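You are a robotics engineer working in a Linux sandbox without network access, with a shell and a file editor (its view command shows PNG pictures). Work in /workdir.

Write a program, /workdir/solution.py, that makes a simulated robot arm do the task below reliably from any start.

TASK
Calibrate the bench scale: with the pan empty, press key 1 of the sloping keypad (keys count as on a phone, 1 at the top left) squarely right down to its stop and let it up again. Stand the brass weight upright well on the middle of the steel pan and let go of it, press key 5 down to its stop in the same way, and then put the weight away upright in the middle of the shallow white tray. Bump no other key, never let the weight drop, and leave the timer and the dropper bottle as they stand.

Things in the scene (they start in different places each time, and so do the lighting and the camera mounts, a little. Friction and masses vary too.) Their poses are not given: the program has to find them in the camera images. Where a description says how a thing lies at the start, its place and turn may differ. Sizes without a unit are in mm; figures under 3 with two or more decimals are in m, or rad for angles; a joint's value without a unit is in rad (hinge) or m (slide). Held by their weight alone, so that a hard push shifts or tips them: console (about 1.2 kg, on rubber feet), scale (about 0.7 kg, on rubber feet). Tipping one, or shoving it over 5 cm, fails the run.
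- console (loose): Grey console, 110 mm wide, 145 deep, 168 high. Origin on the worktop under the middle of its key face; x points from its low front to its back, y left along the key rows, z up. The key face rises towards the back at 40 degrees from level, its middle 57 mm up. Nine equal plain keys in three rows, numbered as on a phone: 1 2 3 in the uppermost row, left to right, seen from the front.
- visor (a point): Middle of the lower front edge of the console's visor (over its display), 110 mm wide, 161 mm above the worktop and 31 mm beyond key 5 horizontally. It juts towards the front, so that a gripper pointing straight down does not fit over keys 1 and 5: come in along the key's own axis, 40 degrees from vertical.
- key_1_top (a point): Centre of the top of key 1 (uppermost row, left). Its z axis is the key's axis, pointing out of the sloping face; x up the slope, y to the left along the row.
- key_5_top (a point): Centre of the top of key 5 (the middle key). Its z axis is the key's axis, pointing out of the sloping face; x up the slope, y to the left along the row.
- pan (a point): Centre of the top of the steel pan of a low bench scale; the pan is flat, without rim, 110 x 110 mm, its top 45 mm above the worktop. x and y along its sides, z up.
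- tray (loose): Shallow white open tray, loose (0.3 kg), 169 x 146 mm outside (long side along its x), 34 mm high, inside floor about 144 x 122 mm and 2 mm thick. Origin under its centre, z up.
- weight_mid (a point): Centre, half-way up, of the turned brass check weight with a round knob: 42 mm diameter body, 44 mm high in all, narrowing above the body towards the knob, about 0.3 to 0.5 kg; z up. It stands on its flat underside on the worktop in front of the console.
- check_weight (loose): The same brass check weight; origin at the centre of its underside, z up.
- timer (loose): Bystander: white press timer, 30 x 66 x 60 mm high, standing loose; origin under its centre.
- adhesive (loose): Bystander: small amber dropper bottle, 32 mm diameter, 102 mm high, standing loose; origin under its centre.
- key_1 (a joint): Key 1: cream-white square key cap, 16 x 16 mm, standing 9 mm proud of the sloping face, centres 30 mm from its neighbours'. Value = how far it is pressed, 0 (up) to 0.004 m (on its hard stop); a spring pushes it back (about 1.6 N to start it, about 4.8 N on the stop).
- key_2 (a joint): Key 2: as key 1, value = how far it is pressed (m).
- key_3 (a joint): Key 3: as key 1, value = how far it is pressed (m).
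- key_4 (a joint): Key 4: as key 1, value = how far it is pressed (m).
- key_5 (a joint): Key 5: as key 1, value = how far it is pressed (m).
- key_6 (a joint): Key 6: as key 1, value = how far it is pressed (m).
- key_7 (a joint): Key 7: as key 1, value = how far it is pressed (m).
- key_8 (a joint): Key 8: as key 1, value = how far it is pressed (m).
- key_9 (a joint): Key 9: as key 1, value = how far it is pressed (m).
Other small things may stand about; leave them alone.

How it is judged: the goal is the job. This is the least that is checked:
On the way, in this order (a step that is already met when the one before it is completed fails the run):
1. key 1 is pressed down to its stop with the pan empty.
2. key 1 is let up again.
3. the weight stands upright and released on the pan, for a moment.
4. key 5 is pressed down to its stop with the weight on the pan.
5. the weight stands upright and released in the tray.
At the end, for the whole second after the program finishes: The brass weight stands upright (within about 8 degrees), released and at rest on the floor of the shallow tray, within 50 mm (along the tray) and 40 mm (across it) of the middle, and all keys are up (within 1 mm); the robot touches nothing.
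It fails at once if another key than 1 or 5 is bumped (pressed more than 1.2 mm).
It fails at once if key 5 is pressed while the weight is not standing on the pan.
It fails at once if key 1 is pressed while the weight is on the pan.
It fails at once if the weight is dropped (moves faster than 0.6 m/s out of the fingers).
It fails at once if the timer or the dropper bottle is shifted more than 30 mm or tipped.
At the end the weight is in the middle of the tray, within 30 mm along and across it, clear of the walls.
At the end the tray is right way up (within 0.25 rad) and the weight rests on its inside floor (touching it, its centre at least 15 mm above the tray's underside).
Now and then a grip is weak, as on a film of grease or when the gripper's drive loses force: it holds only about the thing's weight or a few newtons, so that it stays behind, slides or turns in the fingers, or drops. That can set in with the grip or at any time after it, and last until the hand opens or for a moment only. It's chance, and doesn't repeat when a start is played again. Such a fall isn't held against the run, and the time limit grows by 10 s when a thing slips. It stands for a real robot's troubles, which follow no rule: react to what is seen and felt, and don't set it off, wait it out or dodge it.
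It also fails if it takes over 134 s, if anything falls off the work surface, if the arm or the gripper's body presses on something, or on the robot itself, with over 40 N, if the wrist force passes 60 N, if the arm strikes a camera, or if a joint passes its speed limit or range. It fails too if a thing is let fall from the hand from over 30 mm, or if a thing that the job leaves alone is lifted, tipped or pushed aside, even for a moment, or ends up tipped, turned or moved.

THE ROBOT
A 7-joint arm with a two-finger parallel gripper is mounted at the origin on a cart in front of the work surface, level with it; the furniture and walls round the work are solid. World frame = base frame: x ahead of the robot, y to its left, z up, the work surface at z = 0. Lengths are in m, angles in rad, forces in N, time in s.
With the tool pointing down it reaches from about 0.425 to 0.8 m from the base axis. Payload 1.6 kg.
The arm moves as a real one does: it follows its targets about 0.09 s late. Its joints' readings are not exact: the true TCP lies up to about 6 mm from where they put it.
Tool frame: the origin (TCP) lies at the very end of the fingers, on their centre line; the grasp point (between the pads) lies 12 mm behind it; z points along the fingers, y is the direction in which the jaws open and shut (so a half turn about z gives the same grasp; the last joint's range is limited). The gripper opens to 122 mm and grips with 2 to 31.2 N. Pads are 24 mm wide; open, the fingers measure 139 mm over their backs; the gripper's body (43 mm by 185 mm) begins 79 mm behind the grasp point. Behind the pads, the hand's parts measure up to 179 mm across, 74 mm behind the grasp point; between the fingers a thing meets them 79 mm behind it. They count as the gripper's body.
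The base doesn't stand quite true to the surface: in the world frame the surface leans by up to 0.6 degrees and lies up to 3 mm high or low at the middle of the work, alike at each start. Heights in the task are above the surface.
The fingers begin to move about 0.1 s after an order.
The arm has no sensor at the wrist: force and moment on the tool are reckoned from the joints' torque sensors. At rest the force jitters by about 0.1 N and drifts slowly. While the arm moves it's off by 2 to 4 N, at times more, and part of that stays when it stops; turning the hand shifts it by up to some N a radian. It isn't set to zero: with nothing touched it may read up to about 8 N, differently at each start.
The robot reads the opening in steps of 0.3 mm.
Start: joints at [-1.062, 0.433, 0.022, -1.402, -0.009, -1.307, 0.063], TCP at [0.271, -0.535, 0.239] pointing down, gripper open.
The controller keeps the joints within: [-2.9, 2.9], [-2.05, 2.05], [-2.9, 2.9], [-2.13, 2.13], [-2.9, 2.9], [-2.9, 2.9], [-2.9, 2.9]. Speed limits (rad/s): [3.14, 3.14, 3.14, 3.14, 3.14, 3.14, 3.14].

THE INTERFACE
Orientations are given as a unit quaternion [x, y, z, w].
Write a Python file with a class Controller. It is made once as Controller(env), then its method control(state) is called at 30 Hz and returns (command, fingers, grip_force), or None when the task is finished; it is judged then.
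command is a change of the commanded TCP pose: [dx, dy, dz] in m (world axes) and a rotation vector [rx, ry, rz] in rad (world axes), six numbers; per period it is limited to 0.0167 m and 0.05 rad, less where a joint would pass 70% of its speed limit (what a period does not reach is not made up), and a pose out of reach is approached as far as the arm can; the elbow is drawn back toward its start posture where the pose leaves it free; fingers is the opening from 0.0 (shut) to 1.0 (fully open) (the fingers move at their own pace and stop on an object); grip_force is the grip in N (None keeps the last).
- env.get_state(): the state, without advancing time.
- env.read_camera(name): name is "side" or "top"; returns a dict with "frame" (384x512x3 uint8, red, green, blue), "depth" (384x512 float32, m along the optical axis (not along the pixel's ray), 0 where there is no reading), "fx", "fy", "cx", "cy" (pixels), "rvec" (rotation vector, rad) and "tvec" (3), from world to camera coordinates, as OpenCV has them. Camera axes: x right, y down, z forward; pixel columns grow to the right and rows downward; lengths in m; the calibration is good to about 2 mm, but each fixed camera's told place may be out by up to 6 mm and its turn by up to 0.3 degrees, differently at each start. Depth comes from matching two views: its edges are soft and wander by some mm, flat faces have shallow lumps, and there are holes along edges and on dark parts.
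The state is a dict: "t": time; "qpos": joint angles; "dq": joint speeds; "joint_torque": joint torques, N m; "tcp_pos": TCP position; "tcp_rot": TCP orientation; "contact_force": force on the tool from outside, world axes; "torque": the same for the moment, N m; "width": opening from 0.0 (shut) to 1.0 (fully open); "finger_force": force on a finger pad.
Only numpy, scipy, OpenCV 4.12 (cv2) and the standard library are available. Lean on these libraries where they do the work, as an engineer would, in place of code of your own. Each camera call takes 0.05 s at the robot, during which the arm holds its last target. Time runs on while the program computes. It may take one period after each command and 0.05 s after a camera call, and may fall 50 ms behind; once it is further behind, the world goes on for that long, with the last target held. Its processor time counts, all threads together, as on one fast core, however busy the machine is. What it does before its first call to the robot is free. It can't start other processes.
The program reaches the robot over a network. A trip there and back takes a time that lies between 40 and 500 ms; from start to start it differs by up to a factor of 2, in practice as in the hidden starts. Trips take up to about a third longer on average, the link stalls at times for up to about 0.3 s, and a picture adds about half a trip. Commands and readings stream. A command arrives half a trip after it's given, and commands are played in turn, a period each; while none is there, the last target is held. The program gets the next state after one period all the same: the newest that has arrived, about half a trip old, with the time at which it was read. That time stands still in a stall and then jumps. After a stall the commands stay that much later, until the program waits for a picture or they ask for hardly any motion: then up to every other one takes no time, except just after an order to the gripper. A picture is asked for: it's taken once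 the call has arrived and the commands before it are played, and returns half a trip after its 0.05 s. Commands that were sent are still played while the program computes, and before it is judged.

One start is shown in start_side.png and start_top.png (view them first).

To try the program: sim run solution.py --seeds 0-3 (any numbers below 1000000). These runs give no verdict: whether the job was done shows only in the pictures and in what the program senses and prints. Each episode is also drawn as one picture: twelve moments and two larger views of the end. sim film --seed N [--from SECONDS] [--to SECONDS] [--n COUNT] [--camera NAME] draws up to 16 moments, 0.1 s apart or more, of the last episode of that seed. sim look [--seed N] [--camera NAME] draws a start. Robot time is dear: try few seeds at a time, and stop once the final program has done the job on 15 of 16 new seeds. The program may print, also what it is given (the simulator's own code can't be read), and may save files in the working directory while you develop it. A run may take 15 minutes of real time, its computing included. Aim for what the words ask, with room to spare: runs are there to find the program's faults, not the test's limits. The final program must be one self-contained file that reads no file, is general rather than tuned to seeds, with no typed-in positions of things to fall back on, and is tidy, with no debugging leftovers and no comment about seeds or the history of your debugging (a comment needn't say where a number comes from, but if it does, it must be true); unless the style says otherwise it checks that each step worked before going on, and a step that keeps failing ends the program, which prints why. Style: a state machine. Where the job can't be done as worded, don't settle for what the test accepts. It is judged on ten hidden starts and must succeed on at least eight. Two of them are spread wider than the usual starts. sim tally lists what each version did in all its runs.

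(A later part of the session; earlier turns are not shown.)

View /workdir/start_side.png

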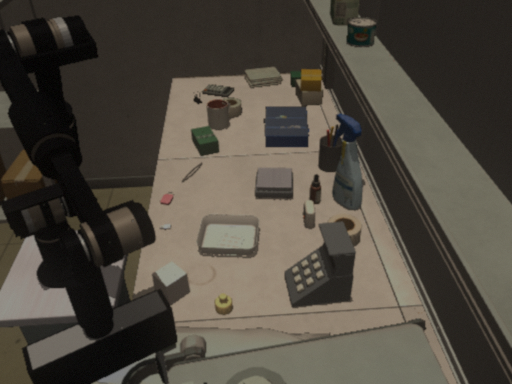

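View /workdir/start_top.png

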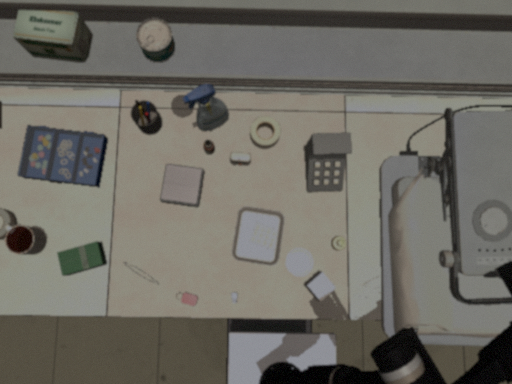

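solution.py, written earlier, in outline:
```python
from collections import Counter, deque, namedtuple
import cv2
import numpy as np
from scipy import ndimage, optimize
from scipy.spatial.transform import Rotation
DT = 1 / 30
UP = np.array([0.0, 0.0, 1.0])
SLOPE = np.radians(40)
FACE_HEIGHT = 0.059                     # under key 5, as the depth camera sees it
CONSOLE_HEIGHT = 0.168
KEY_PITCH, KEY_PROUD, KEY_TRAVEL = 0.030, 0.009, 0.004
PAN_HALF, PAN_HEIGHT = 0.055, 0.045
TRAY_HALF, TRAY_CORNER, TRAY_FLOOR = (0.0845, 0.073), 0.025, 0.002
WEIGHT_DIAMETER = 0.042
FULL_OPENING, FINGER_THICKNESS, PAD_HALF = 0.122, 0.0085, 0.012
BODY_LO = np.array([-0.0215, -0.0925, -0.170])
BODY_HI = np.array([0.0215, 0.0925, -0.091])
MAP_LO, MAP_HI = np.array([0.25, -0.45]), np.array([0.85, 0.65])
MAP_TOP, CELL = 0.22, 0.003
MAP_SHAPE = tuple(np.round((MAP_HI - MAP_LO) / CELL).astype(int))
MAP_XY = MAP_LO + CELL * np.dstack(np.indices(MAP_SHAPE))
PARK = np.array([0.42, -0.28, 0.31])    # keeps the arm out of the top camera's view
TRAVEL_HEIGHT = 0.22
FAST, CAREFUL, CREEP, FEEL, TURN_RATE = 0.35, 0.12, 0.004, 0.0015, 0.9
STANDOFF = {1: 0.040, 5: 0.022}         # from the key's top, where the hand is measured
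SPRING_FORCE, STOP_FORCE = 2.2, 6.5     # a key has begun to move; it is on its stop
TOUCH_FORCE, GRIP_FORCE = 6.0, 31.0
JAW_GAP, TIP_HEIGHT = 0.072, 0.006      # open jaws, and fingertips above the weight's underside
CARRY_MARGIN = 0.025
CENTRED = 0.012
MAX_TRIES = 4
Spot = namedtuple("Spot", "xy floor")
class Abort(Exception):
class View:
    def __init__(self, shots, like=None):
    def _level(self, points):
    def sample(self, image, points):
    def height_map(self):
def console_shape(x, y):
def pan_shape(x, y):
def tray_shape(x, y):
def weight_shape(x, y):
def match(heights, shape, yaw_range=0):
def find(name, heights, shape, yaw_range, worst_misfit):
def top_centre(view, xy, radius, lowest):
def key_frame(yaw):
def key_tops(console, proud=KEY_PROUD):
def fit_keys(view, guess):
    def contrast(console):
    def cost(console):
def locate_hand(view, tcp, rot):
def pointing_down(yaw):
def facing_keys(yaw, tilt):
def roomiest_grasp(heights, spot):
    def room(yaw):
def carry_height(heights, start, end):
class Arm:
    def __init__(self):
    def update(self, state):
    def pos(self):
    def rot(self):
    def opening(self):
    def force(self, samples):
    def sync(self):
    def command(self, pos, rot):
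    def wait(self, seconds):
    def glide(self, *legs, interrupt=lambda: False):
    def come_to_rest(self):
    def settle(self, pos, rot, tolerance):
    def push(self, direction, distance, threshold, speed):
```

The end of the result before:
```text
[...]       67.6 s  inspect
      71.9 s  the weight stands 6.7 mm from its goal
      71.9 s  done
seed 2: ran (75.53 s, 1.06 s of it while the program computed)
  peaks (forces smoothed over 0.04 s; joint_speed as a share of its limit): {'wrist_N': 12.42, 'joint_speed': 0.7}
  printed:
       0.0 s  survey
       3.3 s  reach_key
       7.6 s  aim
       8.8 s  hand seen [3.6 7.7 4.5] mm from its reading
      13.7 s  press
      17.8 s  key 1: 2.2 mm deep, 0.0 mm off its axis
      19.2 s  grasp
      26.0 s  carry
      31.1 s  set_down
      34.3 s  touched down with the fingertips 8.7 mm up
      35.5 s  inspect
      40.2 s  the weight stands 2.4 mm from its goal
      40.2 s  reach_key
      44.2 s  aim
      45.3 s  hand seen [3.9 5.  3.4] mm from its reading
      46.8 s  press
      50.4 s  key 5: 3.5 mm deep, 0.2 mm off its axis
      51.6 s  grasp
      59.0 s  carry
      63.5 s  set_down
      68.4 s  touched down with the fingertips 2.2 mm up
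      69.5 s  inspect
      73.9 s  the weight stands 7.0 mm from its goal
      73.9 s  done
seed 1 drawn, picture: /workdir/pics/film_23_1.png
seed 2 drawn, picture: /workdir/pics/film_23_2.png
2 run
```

```bash
cd /workdir; cat > pc.py <<'E'
from solution import *
import pickle,sys
np.set_printoptions(precision=1,suppress=True,linewidth=200)
d=pickle.load(open(f'data/run{sys.argv[1]}.pkl','rb')); log=d['log']; said=d['said']
t0,t1,st=float(sys.argv[2]),float(sys.argv[3]),int(sys.argv[4])
for l in [l for l in log if t0<=l['t']<=t1][::st]: print('%.2f'%l['t'],(l['p']+l['off'])*1000,(l['tcp_pos']+l['off'])*1000,l['contact_force'],'w %.1f f %.1f'%(l['width']*122,l['finger_force']),np.round(l['qpos'],2).tolist())
E
python3 pc.py 3 5 35 9;python3 pc.py 3 55 68 6; python3 pr.py 3 2|awk 'NR%2'; python3 pc.py 2 7.5 14 8
```

```text
5.01 [ 474.1 -215.4  289.8] [ 382.1 -351.3  321.8] [ 1.2 -0.9 -0.2] w 0.5 f 0.0 [-0.79, 0.21, 0.14, -1.5, -0.03, -1.42, 0.08]
5.30 [ 524.1 -155.7  271.1] [ 433.8 -270.9  311.8] [0.8 0.2 0.6] w 0.5 f 0.0 [-0.66, 0.16, 0.19, -1.59, -0.02, -1.32, 0.09]
5.60 [ 570.5 -100.3  251.2] [ 482.8 -209.   294.7] [ 1.  -0.7 -0.6] w 0.5 f 0.0 [-0.55, 0.08, 0.21, -1.75, 0.01, -1.04, 0.05]
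5.88 [580.8 -88.  218.8] [ 528.2 -153.9  277.9] [-0.1  0.  -1.9] w 0.5 f 0.0 [-0.45, 0.04, 0.22, -1.9, 0.03, -0.73, 0.01]
6.18 [580.8 -88.  182.8] [574.  -96.7 260.4] [1.  0.5 0.9] w 0.5 f 0.0 [-0.34, 0.04, 0.23, -2.03, 0.02, -0.39, -0.03]
6.46 [580.8 -88.  146.8] [583.6 -84.8 231. ] [0.9 0.8 2.1] w 0.5 f 0.0 [-0.27, 0.09, 0.18, -2.09, 0.0, -0.25, -0.03]
6.78 [580.8 -88.  118.4] [584.5 -84.7 192.9] [0.2 0.1 1.9] w 0.5 f 0.0 [-0.15, 0.16, 0.05, -2.11, 0.1, -0.15, -0.14]
7.10 [580.8 -88.  115.8] [585.6 -83.1 154. ] [-0.1 -1.3  0.9] w 0.5 f 0.0 [-0.11, 0.24, -0.0, -2.12, 0.48, -0.08, -0.52]
7.38 [580.8 -88.  115.8] [585.9 -84.3 130.4] [-0.4 -0.3  0.2] w 0.5 f 0.0 [-0.17, 0.27, 0.04, -2.12, 0.9, -0.05, -0.97]
7.68 [580.8 -88.  115.8] [584.4 -87.8 124.3] [0.8 0.9 1. ] w 0.5 f 0.0 [-0.2, 0.28, 0.06, -2.12, 0.99, -0.04, -1.06]
8.00 [580.8 -88.  115.8] [582.5 -90.  119.6] [0.9 0.8 0.2] w 0.5 f 0.0 [-0.2, 0.29, 0.06, -2.13, 0.99, -0.04, -1.06]
9.59 [580.6 -92.7 121.7] [580.6 -92.8 121.8] [0.7 0.3 0.3] w 0.5 f 0.0 [-0.2, 0.29, 0.06, -2.13, 0.99, -0.04, -1.06]
9.91 [584.3 -92.2 116.3] [580.6 -92.8 121.8] [0.9 0.4 0.3] w 0.5 f 0.0 [-0.2, 0.29, 0.06, -2.13, 0.99, -0.04, -1.06]
10.27 [591.  -91.1 106.5] [580.7 -93.4 121.4] [ 0.5 -0.2 -0.2] w 0.5 f 0.0 [-0.2, 0.29, 0.06, -2.13, 1.0, -0.04, -1.06]
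10.57 [597.7 -90.1  96.6] [584.9 -92.2 115.5] [-1.2  0.8  0.2] w 0.5 f 0.0 [-0.23, 0.3, 0.1, -2.13, 1.01, -0.02, -1.08]
10.86 [601.2 -89.5  91.4] [590.8 -91.3 106.5] [0.1 0.3 0.9] w 0.5 f 0.0 [-0.28, 0.32, 0.16, -2.13, 1.01, 0.01, -1.09]
11.16 [601.3 -89.5  91.3] [596.4 -90.   96.1] [0.4 0.  0.4] w 0.5 f 0.0 [-0.32, 0.35, 0.22, -2.13, 1.01, 0.04, -1.09]
11.47 [601.3 -89.5  91.3] [599.2 -89.3  90. ] [-0.5  0.4 -0.9] w 0.5 f 0.0 [-0.34, 0.36, 0.25, -2.13, 1.0, 0.05, -1.09]
11.73 [600.9 -89.5  91. ] [600.8 -89.5  91.1] [-0.9  0.3 -1.2] w 0.5 f 0.0 [-0.34, 0.36, 0.25, -2.12, 1.0, 0.05, -1.08]
12.06 [601.7 -89.6  90.1] [601.2 -89.6  91.4] [-0.9  0.4 -1.2] w 0.5 f 0.0 [-0.34, 0.36, 0.25, -2.12, 1.0, 0.05, -1.08]
12.33 [602.5 -89.6  89.2] [601.5 -89.6  91.3] [-0.6  0.3 -1.6] w 0.5 f 0.0 [-0.34, 0.36, 0.25, -2.12, 1.0, 0.05, -1.08]
12.65 [603.2 -89.7  88.3] [602.1 -89.8  90.3] [-0.8  0.5 -1.6] w 0.5 f 0.0 [-0.35, 0.36, 0.26, -2.12, 1.0, 0.06, -1.08]
12.92 [604.  -89.8  87.3] [602.5 -91.   89.5] [-0.8  1.1 -1.2] w 0.5 f 0.0 [-0.35, 0.37, 0.26, -2.12, 1.0, 0.06, -1.08]
13.26 [604.8 -89.8  86.4] [603.3 -90.5  88.3] [-1.   0.3 -1.5] w 0.5 f 0.0 [-0.35, 0.37, 0.27, -2.12, 1.0, 0.06, -1.08]
13.57 [605.5 -89.9  85.5] [604.5 -89.9  87.6] [-0.7  1.1 -1.3] w 0.5 f 0.0 [-0.36, 0.37, 0.27, -2.12, 1.0, 0.07, -1.08]
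13.88 [606.3 -89.9  84.6] [605.2 -89.9  86.7] [-0.5  1.  -1.2] w 0.5 f 0.0 [-0.36, 0.37, 0.28, -2.12, 0.99, 0.07, -1.08]
14.14 [607.1 -90.   83.7] [605.8 -89.9  86. ] [-1.9  1.6  0.8] w 0.5 f 1.0 [-0.36, 0.38, 0.28, -2.12, 0.99, 0.07, -1.08]
14.43 [607.4 -90.   83.2] [606.6 -89.9  85.1] [-2.1  1.5  1.6] w 0.5 f 1.5 [-0.37, 0.38, 0.29, -2.12, 0.99, 0.07, -1.08]
14.78 [607.7 -90.   82.9] [607.5 -90.   84. ] [-4.1  2.   2. ] w 0.5 f 2.0 [-0.37, 0.38, 0.29, -2.12, 0.99, 0.08, -1.08]
14.93 [607.9 -90.   82.6] [607.7 -90.   83.7] [-4.4  1.8  2.4] w 0.5 f 2.2 [-0.37, 0.38, 0.29, -2.12, 0.99, 0.08, -1.08]
15.36 [608.2 -90.1  82.4] [608.1 -90.   83.3] [-5.   1.7  3. ] w 0.5 f 2.5 [-0.37, 0.38, 0.3, -2.12, 0.99, 0.08, -1.08]
15.63 [604.4 -89.8  86.8] [608.1 -90.   83.2] [-6.7  2.1  5.3] w 0.5 f 4.0 [-0.37, 0.38, 0.3, -2.12, 0.99, 0.08, -1.08]
15.95 [600.5 -89.5  91.5] [608.2 -90.   83.1] [-8.4  2.2  7.5] w 0.5 f 5.4 [-0.38, 0.38, 0.3, -2.12, 0.99, 0.08, -1.08]
16.26 [595.4 -89.1  97.8] [605.9 -90.   85.7] [-1.4  1.2  2.6] w 0.5 f 1.1 [-0.36, 0.38, 0.27, -2.12, 1.0, 0.07, -1.08]
16.55 [584.5 -88.3 111.2] [602.  -89.9  91.2] [-0.3  0.1 -0.7] w 0.5 f 0.0 [-0.34, 0.36, 0.25, -2.12, 1.02, 0.05, -1.1]
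16.87 [580.8 -88.  115.8] [594.2 -89.1 100.5] [-1.   0.1 -1.5] w 0.5 f 0.0 [-0.3, 0.34, 0.19, -2.12, 1.04, 0.02, -1.12]
17.18 [580.8 -88.  123.9] [584.4 -82.5 113.7] [ 1.9  1.8 -0.1] w 0.5 f 0.0 [-0.19, 0.31, 0.07, -2.12, 1.04, -0.03, -1.11]
17.44 [580.8 -88.  178.7] [580.9 -86.2 115.8] [0.8 2.3 1. ] w 0.5 f 0.0 [-0.17, 0.3, 0.04, -2.12, 1.04, -0.04, -1.1]
17.76 [580.8 -88.  218.6] [576.8 -94.4 126.8] [ 1.4  0.5 -0.9] w 0.5 f 0.0 [-0.04, 0.3, -0.13, -2.1, 0.98, -0.1, -1.02]
18.07 [579.9 -88.1 220. ] [578.8 -85.9 185.9] [ 0.5 -1.3 -1.4] w 0.5 f 0.0 [0.32, 0.29, -0.51, -2.0, 0.74, -0.26, -0.72]
18.37 [556.1 -91.8 220. ] [579.2 -86.8 217.4] [ 2.7 -1.   0.1] w 0.5 f 0.0 [0.43, 0.27, -0.63, -1.95, 0.64, -0.33, -0.6]
18.68 [519.2 -97.4 220. ] [578.7 -87.5 220. ] [ 2.3 -0.1 -1.4] w 29.8 f 0.0 [0.44, 0.27, -0.64, -1.94, 0.62, -0.34, -0.57]
18.93 [ 488.6 -102.1  209.1] [559.9 -90.7 223. ] [ 1.9  0.1 -0.1] w 70.4 f 0.0 [0.49, 0.29, -0.72, -1.87, 0.49, -0.54, -0.45]
19.26 [ 485.1 -102.6  152. ] [519.1 -99.  224.1] [ 0.4 -0.2  2. ] w 72.1 f 0.0 [0.43, 0.34, -0.71, -1.73, 0.33, -0.92, -0.35]
19.49 [ 485.1 -102.6   89.7] [ 494.5 -103.   219.3] [ 0.9 -0.6  0.5] w 72.1 f 0.0 [0.35, 0.39, -0.65, -1.66, 0.27, -1.12, -0.33]
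19.84 [ 485.1 -102.6   61.3] [ 488.4 -103.7  161.1] [1.1 0.6 2. ] w 72.1 f 0.0 [0.28, 0.44, -0.56, -1.72, 0.27, -1.05, -0.34]
20.18 [ 485.1 -102.6   61. ] [ 488.8 -103.5   91.8] [-0.  -0.3  1.5] w 72.1 f 0.0 [0.21, 0.51, -0.47, -1.8, 0.29, -0.89, -0.36]
20.47 [ 485.1 -102.6   61. ] [ 487.4 -102.9   63.5] [-0.6  1.2 -0.6] w 72.1 f 0.0 [0.17, 0.54, -0.42, -1.84, 0.29, -0.82, -0.36]
20.77 [ 485.1 -102.6   61. ] [ 484.9 -102.8   58.5] [-0.2  0.4  0.6] w 72.1 f 0.0 [0.15, 0.53, -0.39, -1.84, 0.26, -0.82, -0.34]
21.07 [ 485.1 -102.6   61. ] [ 485.4 -102.8   60.5] [ 0.5  0.5 -0.4] w 72.1 f 0.0 [0.13, 0.52, -0.36, -1.85, 0.24, -0.81, -0.32]
21.36 [ 485.5 -102.7   61. ] [ 485.6 -102.7   61.3] [0.1 0.5 0.1] w 72.1 f 0.0 [0.11, 0.51, -0.34, -1.85, 0.23, -0.81, -0.31]
21.64 [ 485.4 -102.6   51.1] [ 485.6 -102.7   61.3] [0.1 0.2 0. ] w 72.1 f 0.0 [0.1, 0.51, -0.32, -1.86, 0.21, -0.81, -0.29]
21.97 [ 485.2 -102.6   33.2] [ 485.6 -102.7   61.1] [0.2 0.4 0.4] w 72.1 f 0.0 [0.08, 0.5, -0.29, -1.86, 0.19, -0.81, -0.28]
22.22 [ 485.1 -102.6   15.3] [ 486.5 -102.6   57. ] [-0.3  0.   1.3] w 72.1 f 0.0 [0.07, 0.5, -0.28, -1.87, 0.19, -0.79, -0.27]
22.57 [ 485.1 -102.6    6.1] [ 485.5 -102.6   33.7] [-0.   0.1  1.5] w 72.1 f 0.0 [0.05, 0.53, -0.25, -1.89, 0.19, -0.74, -0.27]
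22.88 [ 485.1 -102.6    6. ] [ 485.1 -102.7   14.9] [1.2 0.7 0.8] w 72.1 f 0.0 [0.03, 0.56, -0.23, -1.9, 0.19, -0.7, -0.27]
23.13 [ 485.1 -102.6    6. ] [ 485.1 -102.4    6.4] [1.8 0.5 0.9] w 72.1 f 0.0 [0.03, 0.57, -0.22, -1.91, 0.19, -0.68, -0.28]
23.47 [ 485.1 -102.6    6. ] [ 484.9 -102.5    5.4] [2.4 0.8 0.6] w 72.1 f 0.0 [0.02, 0.57, -0.21, -1.91, 0.18, -0.68, -0.27]
23.74 [ 485.1 -102.6    6. ] [ 484.8 -103.4    4.8] [1.2 2.2 2.7] w 41.4 f 31.0 [0.01, 0.57, -0.21, -1.91, 0.18, -0.68, -0.27]
24.02 [ 485.1 -102.6    9.2] [ 484.8 -103.4    4.8] [1.1 1.3 3.6] w 41.4 f 31.0 [0.01, 0.57, -0.2, -1.91, 0.17, -0.67, -0.26]
24.38 [ 485.1 -102.6   31.2] [ 484.9 -103.4    4.9] [ 0.8  1.7 -0.3] w 41.4 f 31.0 [0.01, 0.57, -0.19, -1.92, 0.17, -0.67, -0.25]
24.66 [ 485.1 -102.6   56.4] [ 483.1 -102.4    7.4] [ 0.6  1.8 -4.3] w 41.4 f 31.0 [0.0, 0.56, -0.19, -1.92, 0.16, -0.68, -0.25]
24.97 [ 485.1 -102.6   78.6] [ 483.2 -101.5   30.4] [ 0.6  1.1 -4.8] w 41.4 f 31.0 [0.01, 0.52, -0.19, -1.9, 0.15, -0.73, -0.24]
25.26 [ 485.1 -102.6   82.1] [ 484.3 -101.4   55.9] [ 0.6  0.9 -5.4] w 41.4 f 31.0 [0.01, 0.48, -0.2, -1.88, 0.13, -0.79, -0.22]
25.56 [485.2 -85.7  82.1] [ 484.8 -102.5   78.7] [ 0.5  0.7 -5.3] w 41.4 f 31.0 [0.01, 0.45, -0.2, -1.87, 0.11, -0.84, -0.21]
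25.83 [485.4 -25.6  82.1] [ 485.  -102.3   82.3] [ 0.4 -0.1 -4.7] w 41.4 f 31.0 [0.01, 0.44, -0.19, -1.86, 0.11, -0.85, -0.2]
26.15 [485.6  37.4  82.1] [489.  -93.3  83.9] [ 2.1 -0.7 -4.6] w 41.4 f 31.0 [0.02, 0.43, -0.17, -1.87, 0.09, -0.84, -0.18]
26.43 [485.8 100.4  82.1] [486.3 -32.2  83. ] [ 1.2 -0.2 -3.6] w 41.4 f 31.0 [0.11, 0.42, -0.14, -1.89, 0.08, -0.84, -0.13]
26.75 [486.  163.4  82.1] [486.1  35.3  82.9] [ 0.2 -1.1 -4.7] w 41.4 f 31.0 [0.22, 0.41, -0.09, -1.9, 0.05, -0.83, -0.07]
27.07 [486.2 226.4  82.1] [483.  100.9  84.5] [ 0.7 -1.5 -4. ] w 41.4 f 31.0 [0.32, 0.41, -0.05, -1.89, 0.03, -0.84, -0.01]
27.33 [486.4 289.4  82.1] [484.9 157.2  84.6] [-0.6 -1.7 -4.7] w 41.4 f 31.0 [0.4, 0.43, -0.02, -1.85, 0.01, -0.86, 0.03]
27.68 [486.6 352.4  82.1] [485.9 228.7  82.2] [ 0.4 -1.6 -4.1] w 41.4 f 31.0 [0.49, 0.47, 0.02, -1.79, -0.01, -0.89, 0.07]
27.97 [486.7 402.3  81.4] [486.3 289.9  81.9] [-0.3 -1.7 -3.5] w 41.4 f 31.0 [0.56, 0.51, 0.05, -1.71, -0.03, -0.92, 0.1]
28.27 [486.7 406.8  81. ] [486.4 354.6  81.8] [ 0.5 -1.1 -4. ] w 41.4 f 31.0 [0.63, 0.57, 0.09, -1.61, -0.06, -0.97, 0.11]
28.54 [486.7 406.8  81. ] [483.8 406.8  81. ] [-0.3  1.8 -4.1] w 41.4 f 31.0 [0.68, 0.61, 0.11, -1.53, -0.07, -1.0, 0.11]
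28.86 [486.7 406.8  81. ] [487.  406.8  81. ] [ 0.4  0.8 -4.5] w 41.4 f 31.0 [0.68, 0.62, 0.1, -1.51, -0.07, -1.01, 0.11]
29.11 [486.7 406.8  81. ] [486.6 406.1  81.1] [ 0.8  1.3 -4.2] w 41.4 f 31.0 [0.69, 0.62, 0.1, -1.51, -0.07, -1.01, 0.1]
29.45 [486.7 406.5  81.1] [486.5 406.8  81.1] [ 0.6  1.  -4.2] w 41.4 f 31.0 [0.69, 0.62, 0.09, -1.51, -0.06, -1.01, 0.1]
29.73 [486.7 406.8  80.1] [486.4 407.2  81.1] [ 0.7  1.  -3.9] w 41.4 f 31.0 [0.7, 0.63, 0.08, -1.51, -0.06, -1.01, 0.1]
30.01 [486.7 406.8  75.3] [486.5 407.3  81.1] [ 1.   0.7 -3.7] w 41.4 f 31.0 [0.7, 0.63, 0.08, -1.51, -0.05, -1.01, 0.09]
30.35 [486.7 406.8  70.5] [486.9 407.4  80.5] [ 1.   0.5 -3.4] w 41.4 f 31.0 [0.71, 0.63, 0.07, -1.51, -0.05, -1.01, 0.09]
30.61 [486.7 406.8  65.7] [487.9 408.4  77.2] [ 0.1  0.1 -4.1] w 41.4 f 31.0 [0.71, 0.63, 0.06, -1.51, -0.05, -1.0, 0.09]
30.97 [486.7 406.8  60.9] [487.5 408.   70.9] [ 0.2  0.5 -2. ] w 41.4 f 31.0 [0.71, 0.64, 0.06, -1.51, -0.04, -0.99, 0.09]
31.27 [486.7 406.8  56.1] [487.  407.6  65.6] [ 0.3 -0.1 -2.8] w 41.4 f 31.0 [0.71, 0.65, 0.05, -1.52, -0.04, -0.98, 0.08]
31.55 [486.7 406.8  52.5] [486.9 407.6  61.1] [ 0.3  0.9 -3.2] w 41.4 f 31.0 [0.72, 0.65, 0.05, -1.52, -0.04, -0.97, 0.08]
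31.84 [486.7 406.8  51.3] [486.9 407.5  56.4] [-0.2 -0.6 -2.6] w 41.4 f 31.0 [0.72, 0.66, 0.05, -1.52, -0.04, -0.96, 0.08]
32.15 [486.7 406.8  50.1] [486.8 407.5  52.4] [ 0.2  0.4 -3.4] w 41.4 f 31.0 [0.72, 0.66, 0.04, -1.52, -0.03, -0.95, 0.08]
32.46 [486.7 406.8  48.9] [487.1 407.7  51.4] [-0.5  0.1 -3.7] w 41.4 f 31.0 [0.72, 0.67, 0.04, -1.52, -0.03, -0.95, 0.08]
32.77 [486.7 406.8  47.7] [487.3 407.8  51. ] [-0.9 -0.3 -0.3] w 41.4 f 31.0 [0.72, 0.67, 0.04, -1.52, -0.03, -0.95, 0.08]
33.06 [486.7 406.8  51. ] [488.  408.1  50.9] [-1.  -0.2  4.5] w 41.4 f 31.0 [0.73, 0.67, 0.04, -1.52, -0.03, -0.95, 0.08]
33.37 [486.7 406.8  51. ] [488.  408.1  50.9] [-2.1 -0.6  9.4] w 41.4 f 31.0 [0.73, 0.67, 0.04, -1.52, -0.03, -0.95, 0.08]
33.62 [486.7 406.8  51. ] [488.5 408.3  50.9] [-0.3  0.5  7.4] w 41.4 f 31.0 [0.73, 0.67, 0.03, -1.52, -0.03, -0.95, 0.08]
33.92 [486.7 406.8  51. ] [486.9 407.   49.9] [0.3 0.7 1.2] w 66.3 f 0.0 [0.73, 0.67, 0.03, -1.52, -0.03, -0.95, 0.07]
34.25 [486.7 406.8  51. ] [486.4 407.2  49. ] [1.  0.9 0. ] w 72.1 f 0.0 [0.73, 0.67, 0.03, -1.52, -0.02, -0.95, 0.07]
34.53 [486.7 406.8  63.8] [486.5 407.   49.3] [ 1.5  1.4 -0.4] w 72.1 f 0.0 [0.73, 0.67, 0.03, -1.52, -0.02, -0.95, 0.07]
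34.82 [486.7 406.8 106.2] [485.9 406.6  49.5] [ 1.7  0.9 -0.1] w 72.1 f 0.0 [0.73, 0.67, 0.03, -1.52, -0.02, -0.95, 0.07]
55.01 [487.4 405.2 106. ] [486.6 405.3 101.4] [-1.1 -0.9  0. ] w 72.1 f 0.0 [0.99, 0.72, -0.41, -1.39, 0.3, -1.1, -0.16]
55.22 [487.4 405.2 106. ] [487.2 404.8 103.4] [-0.2  0.1 -0.7] w 72.1 f 0.0 [0.97, 0.7, -0.38, -1.4, 0.27, -1.09, -0.15]
55.36 [487.4 405.2 106. ] [487.3 404.9 104.9] [-0.5 -0.4  0. ] w 72.1 f 0.0 [0.96, 0.7, -0.36, -1.4, 0.26, -1.09, -0.14]
55.58 [487.4 405.2 106. ] [487.2 405.1 105.8] [-1.3 -0.4 -0.4] w 72.1 f 0.0 [0.94, 0.69, -0.33, -1.41, 0.23, -1.09, -0.12]
55.80 [487.2 405.1 105.4] [487.2 405.1 105.9] [-1.2 -0.8 -0.3] w 72.1 f 0.0 [0.93, 0.68, -0.3, -1.41, 0.21, -1.08, -0.11]
56.02 [487.3 405.1  99.4] [487.2 405.1 105.9] [-1.2 -0.5 -0.2] w 72.1 f 0.0 [0.91, 0.67, -0.28, -1.42, 0.19, -1.08, -0.09]
56.22 [487.4 405.2  87.9] [487.2 405.1 105.9] [-1.3 -0.7 -0.3] w 72.1 f 0.0 [0.9, 0.67, -0.26, -1.42, 0.18, -1.08, -0.08]
56.42 [487.4 405.2  75.9] [487.3 405.2 105.3] [-0.9 -1.  -0.2] w 72.1 f 0.0 [0.89, 0.66, -0.24, -1.43, 0.16, -1.07, -0.07]
56.62 [487.4 405.2  63.9] [487.5 405.4  99.8] [0.2 0.  1.1] w 72.1 f 0.0 [0.88, 0.66, -0.22, -1.44, 0.15, -1.06, -0.06]
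56.82 [487.4 405.2  53.8] [488.3 406.1  92.2] [ 0.  -0.1  1.1] w 72.1 f 0.0 [0.87, 0.66, -0.2, -1.45, 0.14, -1.03, -0.06]
56.98 [487.4 405.2  51.1] [487.7 405.7  79.7] [-0.4 -1.1  1.4] w 72.1 f 0.0 [0.86, 0.67, -0.18, -1.46, 0.14, -1.01, -0.05]
57.23 [487.4 405.2  51. ] [487.4 405.3  62.8] [1.  0.7 2.3] w 72.1 f 0.0 [0.85, 0.69, -0.16, -1.48, 0.13, -0.98, -0.04]
57.42 [487.4 405.2  51. ] [487.2 405.1  52.9] [0.8 0.7 1. ] w 72.1 f 0.0 [0.84, 0.7, -0.15, -1.49, 0.12, -0.96, -0.04]
57.57 [487.4 405.2  51. ] [487.4 405.2  51. ] [0.8 0.1 1.7] w 72.1 f 0.0 [0.83, 0.7, -0.14, -1.49, 0.11, -0.96, -0.03]
57.81 [487.4 405.2  51. ] [487.1 404.9  49. ] [ 1.2 -0.3  1.6] w 72.1 f 0.0 [0.83, 0.7, -0.13, -1.49, 0.1, -0.96, -0.02]
58.02 [487.4 405.2  51. ] [486.8 404.6  47.5] [ 0.7 -0.6  1.9] w 52.2 f 0.0 [0.82, 0.7, -0.12, -1.5, 0.09, -0.96, -0.02]
58.23 [487.4 405.2  51. ] [486.  405.4  47.2] [ 0.7 -0.1 -0.6] w 41.4 f 31.3 [0.81, 0.7, -0.11, -1.5, 0.08, -0.96, -0.01]
58.40 [487.4 405.2  53. ] [486.4 404.2  47.6] [ 0.8 -0.4 -3.6] w 41.4 f 31.0 [0.81, 0.69, -0.1, -1.5, 0.08, -0.95, -0.0]
58.55 [487.4 405.2  65.1] [487.1 403.8  49.4] [ 1.  -0.2 -3.9] w 41.4 f 31.0 [0.8, 0.69, -0.09, -1.5, 0.07, -0.96, -0.0]
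58.80 [487.4 405.2  79.9] [487.1 405.   50.8] [-0.8 -0.5 -4.8] w 41.4 f 31.0 [0.8, 0.69, -0.08, -1.5, 0.06, -0.96, 0.0]
58.95 [487.4 405.2  84.9] [487.3 405.2  51.5] [-0.9 -0.3 -4.8] w 41.4 f 31.0 [0.8, 0.69, -0.08, -1.5, 0.06, -0.96, 0.01]
59.17 [487.4 404.9  85. ] [484.9 402.9  59.8] [ 0.4 -0.3 -6.6] w 41.4 f 31.0 [0.79, 0.67, -0.07, -1.5, 0.05, -0.98, 0.01]
59.38 [486.7 393.2  85. ] [486.8 404.5  77.2] [-0.2 -1.3 -4.9] w 41.4 f 31.0 [0.79, 0.65, -0.07, -1.49, 0.05, -1.0, 0.02]
59.62 [484.6 356.3  85. ] [486.9 404.8  84.8] [ 0.  -1.1 -3.3] w 41.4 f 31.0 [0.78, 0.64, -0.06, -1.48, 0.04, -1.02, 0.02]
59.80 [482.1 314.3  85. ] [487.1 405.   84.8] [-0.4 -0.8 -3.8] w 41.4 f 31.0 [0.78, 0.64, -0.05, -1.48, 0.04, -1.02, 0.02]
60.02 [479.7 273.   84.9] [488.7 396.   87. ] [-0.7  1.  -2.9] w 41.4 f 31.0 [0.76, 0.63, -0.04, -1.5, 0.03, -1.0, -0.01]
60.18 [478.2 246.3  80.5] [486.1 364.   86.8] [ 0.5  1.8 -4.8] w 41.4 f 31.0 [0.72, 0.59, -0.04, -1.57, 0.03, -0.98, -0.09]
60.42 [478.  243.   69.4] [484.1 312.8  87.6] [-0.8 -0.9 -3.2] w 41.4 f 31.0 [0.65, 0.54, -0.03, -1.66, 0.02, -0.94, -0.25]
60.57 [478.  243.   57.4] [482.6 283.1  87.8] [ 1.6  1.2 -3.9] w 41.4 f 31.0 [0.61, 0.51, -0.03, -1.71, 0.01, -0.92, -0.34]
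60.81 [478.  243.   45.7] [484.3 240.1  84.3] [-0.6 -1.  -1.2] w 41.4 f 31.0 [0.55, 0.48, -0.03, -1.77, 0.01, -0.89, -0.46]
61.02 [478.  243.   38.7] [481.5 245.2  75.3] [ 0.3 -0.8 -2.6] w 41.4 f 31.0 [0.55, 0.49, -0.02, -1.79, 0.01, -0.85, -0.47]
61.21 [478. 243.  38.] [477.6 245.4  60.6] [ 0.6  0.1 -2.8] w 41.4 f 31.0 [0.55, 0.51, -0.02, -1.8, 0.01, -0.83, -0.48]
61.42 [478. 243.  38.] [478.7 242.   45.7] [ 0.9 -0.3 -3.3] w 41.4 f 31.0 [0.54, 0.53, -0.02, -1.81, 0.01, -0.8, -0.48]
61.62 [478. 243.  38.] [478.  242.7  38.5] [ 0.7 -0.1 -2.9] w 41.4 f 31.0 [0.55, 0.54, -0.02, -1.81, 0.02, -0.79, -0.48]
61.82 [478.  243.1  38. ] [478.  243.1  38. ] [ 1.  0. -3.] w 41.4 f 31.0 [0.55, 0.54, -0.02, -1.81, 0.02, -0.79, -0.48]
62.02 [478.  243.1  38. ] [477.9 243.2  38.1] [ 1.  -0.  -3.2] w 41.4 f 31.0 [0.55, 0.54, -0.02, -1.81, 0.02, -0.79, -0.48]
62.23 [478. 243.  38.] [477.9 243.1  38.1] [ 0.8 -0.2 -3.2] w 41.4 f 31.0 [0.55, 0.54, -0.02, -1.81, 0.02, -0.79, -0.48]
62.40 [478.  243.   36.4] [477.7 243.   37.8] [ 0.8 -0.3 -3.1] w 41.4 f 31.0 [0.55, 0.54, -0.03, -1.81, 0.02, -0.79, -0.48]
62.60 [478.  243.   33.2] [477.8 242.9  37.8] [ 0.7 -0.1 -2.9] w 41.4 f 31.0 [0.55, 0.54, -0.03, -1.81, 0.02, -0.79, -0.48]
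62.79 [478. 243.  30.] [477.8 242.8  37.8] [ 0.4 -0.2 -2.9] w 41.4 f 31.0 [0.55, 0.54, -0.03, -1.81, 0.02, -0.79, -0.48]
63.00 [478.  243.   26.8] [478.4 243.3  35.9] [-0.7  0.3 -2.7] w 41.4 f 31.0 [0.55, 0.54, -0.03, -1.81, 0.02, -0.78, -0.48]
63.22 [478.  243.   23.6] [478.1 243.   32.2] [-0.7  0.3 -1.6] w 41.4 f 31.0 [0.55, 0.55, -0.03, -1.82, 0.02, -0.77, -0.48]
63.42 [478.  243.   20.4] [478. 243.  29.] [-0.2  0.3 -1.8] w 41.4 f 31.0 [0.55, 0.55, -0.03, -1.82, 0.02, -0.77, -0.48]
63.55 [478.  243.   17.2] [478.  242.9  26.9] [-0.7  0.4 -2.6] w 41.4 f 31.0 [0.55, 0.56, -0.03, -1.82, 0.02, -0.76, -0.48]
63.77 [478. 243.  14.] [478.  242.9  23.4] [-1.1 -0.1 -3. ] w 41.4 f 31.0 [0.55, 0.56, -0.03, -1.82, 0.02, -0.76, -0.48]
63.95 [478.  243.   10.8] [478.  243.   20.6] [-1.2 -0.  -3.9] w 41.4 f 31.0 [0.55, 0.57, -0.03, -1.82, 0.02, -0.75, -0.48]
64.14 [478.  243.    9.2] [478.  243.   17.5] [-0.1 -0.3 -4. ] w 41.4 f 31.0 [0.55, 0.57, -0.03, -1.83, 0.02, -0.74, -0.48]
64.42 [478.  243.    8.4] [478.  242.9  13. ] [-0.3 -0.8 -3.2] w 41.4 f 31.0 [0.55, 0.58, -0.03, -1.83, 0.02, -0.73, -0.48]
64.62 [478.  243.    7.6] [477.9 242.9  10. ] [-0.1 -1.2 -3.3] w 41.4 f 31.0 [0.55, 0.58, -0.03, -1.83, 0.02, -0.73, -0.48]
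64.78 [478.  243.    6.8] [478.  243.    9.1] [-0.5 -1.1 -2.9] w 41.4 f 31.0 [0.55, 0.59, -0.03, -1.83, 0.02, -0.73, -0.48]
64.99 [478. 243.   6.] [478.2 243.1   8.6] [-1.2 -1.1 -2.6] w 41.4 f 31.0 [0.55, 0.59, -0.03, -1.83, 0.02, -0.72, -0.48]
65.19 [478.  243.    5.2] [477.8 242.9   7.6] [-1.2 -1.2 -2.6] w 41.4 f 31.0 [0.56, 0.59, -0.03, -1.83, 0.02, -0.72, -0.48]
65.42 [478.  243.    4.4] [477.9 242.9   6.7] [-1.4 -1.5 -3.3] w 41.4 f 31.0 [0.56, 0.59, -0.03, -1.83, 0.03, -0.72, -0.48]
65.62 [478.  243.    3.6] [477.9 242.9   5.9] [-0.8 -1.2 -3.1] w 41.4 f 31.0 [0.56, 0.59, -0.03, -1.83, 0.03, -0.72, -0.48]
65.82 [478.  243.    2.8] [478.  242.9   5.1] [-0.6 -1.1 -2.8] w 41.4 f 31.0 [0.56, 0.59, -0.03, -1.83, 0.03, -0.72, -0.48]
66.02 [478. 243.   2.] [478.  242.9   4.3] [ 0.1 -1.2 -2.8] w 41.4 f 31.0 [0.56, 0.59, -0.03, -1.83, 0.03, -0.72, -0.48]
66.17 [478.  243.    1.2] [477.9 242.9   3.9] [-0.5 -1.1 -1.9] w 41.4 f 31.6 [0.56, 0.59, -0.03, -1.83, 0.03, -0.71, -0.48]
66.42 [478.  243.    0.4] [478.  243.1   3.8] [-1.9 -1.7  2.6] w 41.4 f 33.4 [0.56, 0.59, -0.03, -1.83, 0.03, -0.71, -0.49]
66.60 [478.  243.    3.8] [478.  243.    3.8] [-3.2 -2.5  8. ] w 41.4 f 35.0 [0.56, 0.59, -0.03, -1.83, 0.03, -0.71, -0.49]
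66.78 [478.  243.    3.8] [478.  243.    3.7] [-4.2 -2.8 10.7] w 41.4 f 36.0 [0.56, 0.59, -0.03, -1.83, 0.03, -0.71, -0.49]
67.02 [478.  243.    3.8] [478.  243.    3.7] [-4.4 -3.  13.2] w 41.4 f 36.9 [0.56, 0.6, -0.03, -1.83, 0.03, -0.71, -0.49]
67.21 [478.  243.    3.8] [478.  243.    3.7] [-2.8 -2.4 11. ] w 41.4 f 36.3 [0.56, 0.6, -0.03, -1.83, 0.03, -0.71, -0.49]
67.41 [478.  243.    3.8] [486.9 236.8   4.7] [ 3.6 -3.2  3.4] w 66.3 f 1.2 [0.55, 0.6, -0.04, -1.83, 0.02, -0.7, -0.48]
67.46 [478.  243.    3.8] [485.7 236.4   4.6] [ 1.9 -4.9  5. ] w 70.1 f 3.0 [0.56, 0.6, -0.04, -1.83, 0.01, -0.7, -0.48]
67.81 [478.  243.    3.8] [484.6 238.1   4.5] [-0.  -1.8  7.4] w 71.9 f 3.9 [0.55, 0.6, -0.04, -1.83, 0.02, -0.7, -0.48]
68.00 [478.  243.    6.7] [484.6 238.1   4.5] [ 0.  -1.8  7. ] w 71.9 f 3.8 [0.55, 0.6, -0.04, -1.83, 0.02, -0.7, -0.48]
--- key 5 [0.09, 0.5, -0.47, -2.08, 1.88, -0.35, -1.95]
46.05 [0.3 0.  7.6] [0.3 0.  8. ] [ 0.1 -0.5 -0.2]
46.21 [0.3 0.  7.1] [ 0.1 -0.   8. ] [-0.2 -0.6 -0.2]
46.32 [0.3 0.  6.5] [ 0.1 -0.   8. ] [-0.3 -0.5 -0.4]
46.47 [0.3 0.  6. ] [ 0.1 -0.   8. ] [-0.1 -0.6 -0.3]
46.60 [0.3 0.  5.5] [ 0.  -0.1  7.8] [ 0.1 -0.6 -0.5]
46.74 [0.3 0.  4.9] [-0.1 -0.   7.2] [ 0.5 -0.7  0. ]
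46.84 [0.3 0.  4.4] [-0.1 -0.   6.8] [ 0.4 -1.  -0.4]
46.98 [0.3 0.  3.9] [-0.  -0.   6.3] [ 0.6 -1.  -0.3]
47.14 [0.3 0.  3.3] [-0.  -0.   5.6] [ 1.  -0.9 -0.2]
47.28 [0.3 0.  2.8] [-0.  -0.   5.1] [ 0.4 -1.3 -0.3]
47.39 [0.3 0.  2.3] [ 0.  -0.   4.6] [ 0.2 -1.4 -0.3]
47.56 [0.3 0.  1.7] [ 0. -0.  4.] [ 0.5 -1.3 -0.2]
47.67 [0.3 0.  1.2] [ 0.  -0.   3.5] [ 0.  -1.7 -0.2]
47.79 [0.3 0.  0.7] [ 0. -0.  3.] [ 0.3 -1.7 -0. ]
47.94 [0.3 0.  0.1] [ 0.  -0.1  2.4] [ 0.6 -0.8 -0.1]
48.07 [ 0.3  0.  -0.4] [ 0.  -0.1  2.1] [ 0.5 -1.   1.4]
48.17 [ 0.3  0.  -0.9] [ 0.  -0.   1.7] [ 0.2 -1.1  1.8]
48.35 [ 0.3  0.  -1.5] [ 0.  -0.1  1. ] [ 0.6 -0.6  2.2]
48.46 [ 0.3  0.  -1.7] [ 0.  -0.   0.5] [ 0.7 -0.2  2.8]
48.62 [ 0.3  0.  -1.9] [ 0.  -0.  -0.1] [0.7 0.  3.6]
48.76 [ 0.3  0.  -2.1] [-0.  -0.  -0.7] [ 0.6 -0.   4.3]
48.89 [ 0.3  0.  -2.3] [ 0.  -0.  -1.2] [0.7 0.3 4.7]
49.01 [ 0.3  0.  -2.5] [ 0.  -0.  -1.5] [0.7 0.1 4.9]
49.15 [ 0.3  0.  -2.7] [ 0.  -0.1 -1.7] [0.8 0.1 4.6]
49.27 [ 0.3  0.  -2.9] [ 0.  -0.  -1.9] [ 0.7 -0.2  4.9]
49.42 [ 0.3  0.  -3.1] [-0. -0. -2.] [ 0.8 -0.3  6.6]
49.56 [0.3 0.  0.9] [-0. -0. -2.] [ 0.7 -0.2  7.9]
49.66 [0.3 0.  4.9] [-0. -0. -2.] [ 0.9 -0.1  8.8]
49.77 [0.3 0.  8.9] [-0. -0. -2.] [1.  0.  9.6]
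7.52 [603.1 -74.  115.8] [603.8 -70.3 118.4] [-1.3  1.4 -2.8] w 0.5 f 0.0 [0.5, 0.49, -0.59, -2.11, -0.55, 0.07, 0.91]
8.96 [608.  -69.3 123. ] [607.8 -69.2 123.5] [-1.   1.3 -3.1] w 0.5 f 0.0 [0.48, 0.48, -0.56, -2.1, -0.39, 0.06, 0.75]
9.25 [611.  -71.5 116.6] [607.8 -69.2 123.5] [-0.7  1.1 -3.3] w 0.5 f 0.0 [0.48, 0.48, -0.56, -2.1, -0.39, 0.06, 0.75]
9.54 [615.3 -74.6 107.3] [608.7 -68.8 122.9] [-1.8  0.  -2.7] w 0.5 f 0.0 [0.47, 0.48, -0.55, -2.1, -0.33, 0.05, 0.69]
9.81 [619.6 -77.8  98.1] [612.1 -71.4 118.5] [-2.1  0.9 -2.2] w 0.5 f 0.0 [0.45, 0.49, -0.53, -2.09, -0.28, 0.06, 0.64]
10.07 [622.5 -79.9  91.7] [615.5 -74.4 108.4] [-1.1  0.2 -4.1] w 0.5 f 0.0 [0.42, 0.51, -0.51, -2.09, -0.24, 0.07, 0.6]
10.32 [622.7 -80.1  91.3] [619.4 -77.2  98.9] [-0.2 -0.4 -4.1] w 0.5 f 0.0 [0.39, 0.53, -0.49, -2.08, -0.2, 0.09, 0.55]
10.59 [622.7 -80.1  91.3] [622.4 -79.7  91.9] [-1.1 -0.9 -3.6] w 0.5 f 0.0 [0.37, 0.54, -0.47, -2.07, -0.16, 0.09, 0.51]
10.88 [622.7 -80.1  91.3] [623.  -79.7  90.6] [-0.9 -0.9 -4. ] w 0.5 f 0.0 [0.36, 0.54, -0.46, -2.07, -0.12, 0.09, 0.46]
11.14 [622.7 -80.1  91.3] [622.5 -79.9  89.3] [-0.  -1.2 -3.7] w 0.5 f 0.0 [0.36, 0.54, -0.45, -2.07, -0.08, 0.09, 0.43]
11.41 [622.4 -79.9  89.1] [622.5 -79.9  89.5] [-0.5 -1.2 -3. ] w 0.5 f 0.0 [0.36, 0.54, -0.45, -2.07, -0.05, 0.08, 0.4]
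11.68 [622.6 -80.   90.6] [622.8 -79.8  91. ] [-0.9 -1.5 -3.9] w 0.5 f 0.0 [0.35, 0.53, -0.44, -2.06, -0.03, 0.08, 0.37]
11.91 [622.7 -80.1  91.3] [622.8 -79.8  91.4] [-0.2 -1.1 -3.9] w 0.5 f 0.0 [0.35, 0.53, -0.44, -2.06, -0.0, 0.08, 0.35]
12.21 [622.7 -80.1  91.3] [623.1 -79.9  92.8] [ 0.1 -1.3 -4.7] w 0.5 f 0.0 [0.35, 0.53, -0.44, -2.06, 0.02, 0.08, 0.32]
12.47 [622.7 -80.1  91.3] [623.2 -80.   93.6] [ 0.2 -1.3 -4.4] w 0.5 f 0.0 [0.34, 0.52, -0.43, -2.06, 0.04, 0.07, 0.3]
12.73 [623.  -80.   92.9] [623.2 -79.9  93.6] [ 0.1 -1.3 -4.5] w 0.5 f 0.0 [0.34, 0.52, -0.43, -2.06, 0.06, 0.07, 0.28]
13.00 [622.7 -80.1  91.3] [623.2 -80.   93.6] [ 0.4 -1.4 -4.3] w 0.5 f 0.0 [0.34, 0.52, -0.43, -2.06, 0.07, 0.07, 0.27]
13.26 [622.7 -80.1  91.3] [623.1 -80.   93.4] [-0.1 -1.3 -3.9] w 0.5 f 0.0 [0.34, 0.52, -0.43, -2.06, 0.08, 0.07, 0.25]
13.54 [622.7 -80.1  91.3] [623.1 -80.   93. ] [-0.5 -1.4 -3.8] w 0.5 f 0.0 [0.34, 0.52, -0.43, -2.06, 0.1, 0.07, 0.24]
13.81 [623.3 -80.1  92.5] [623.  -80.   92.8] [ 0.1 -1.1 -3.8] w 0.5 f 0.0 [0.34, 0.52, -0.42, -2.05, 0.11, 0.07, 0.23]
```

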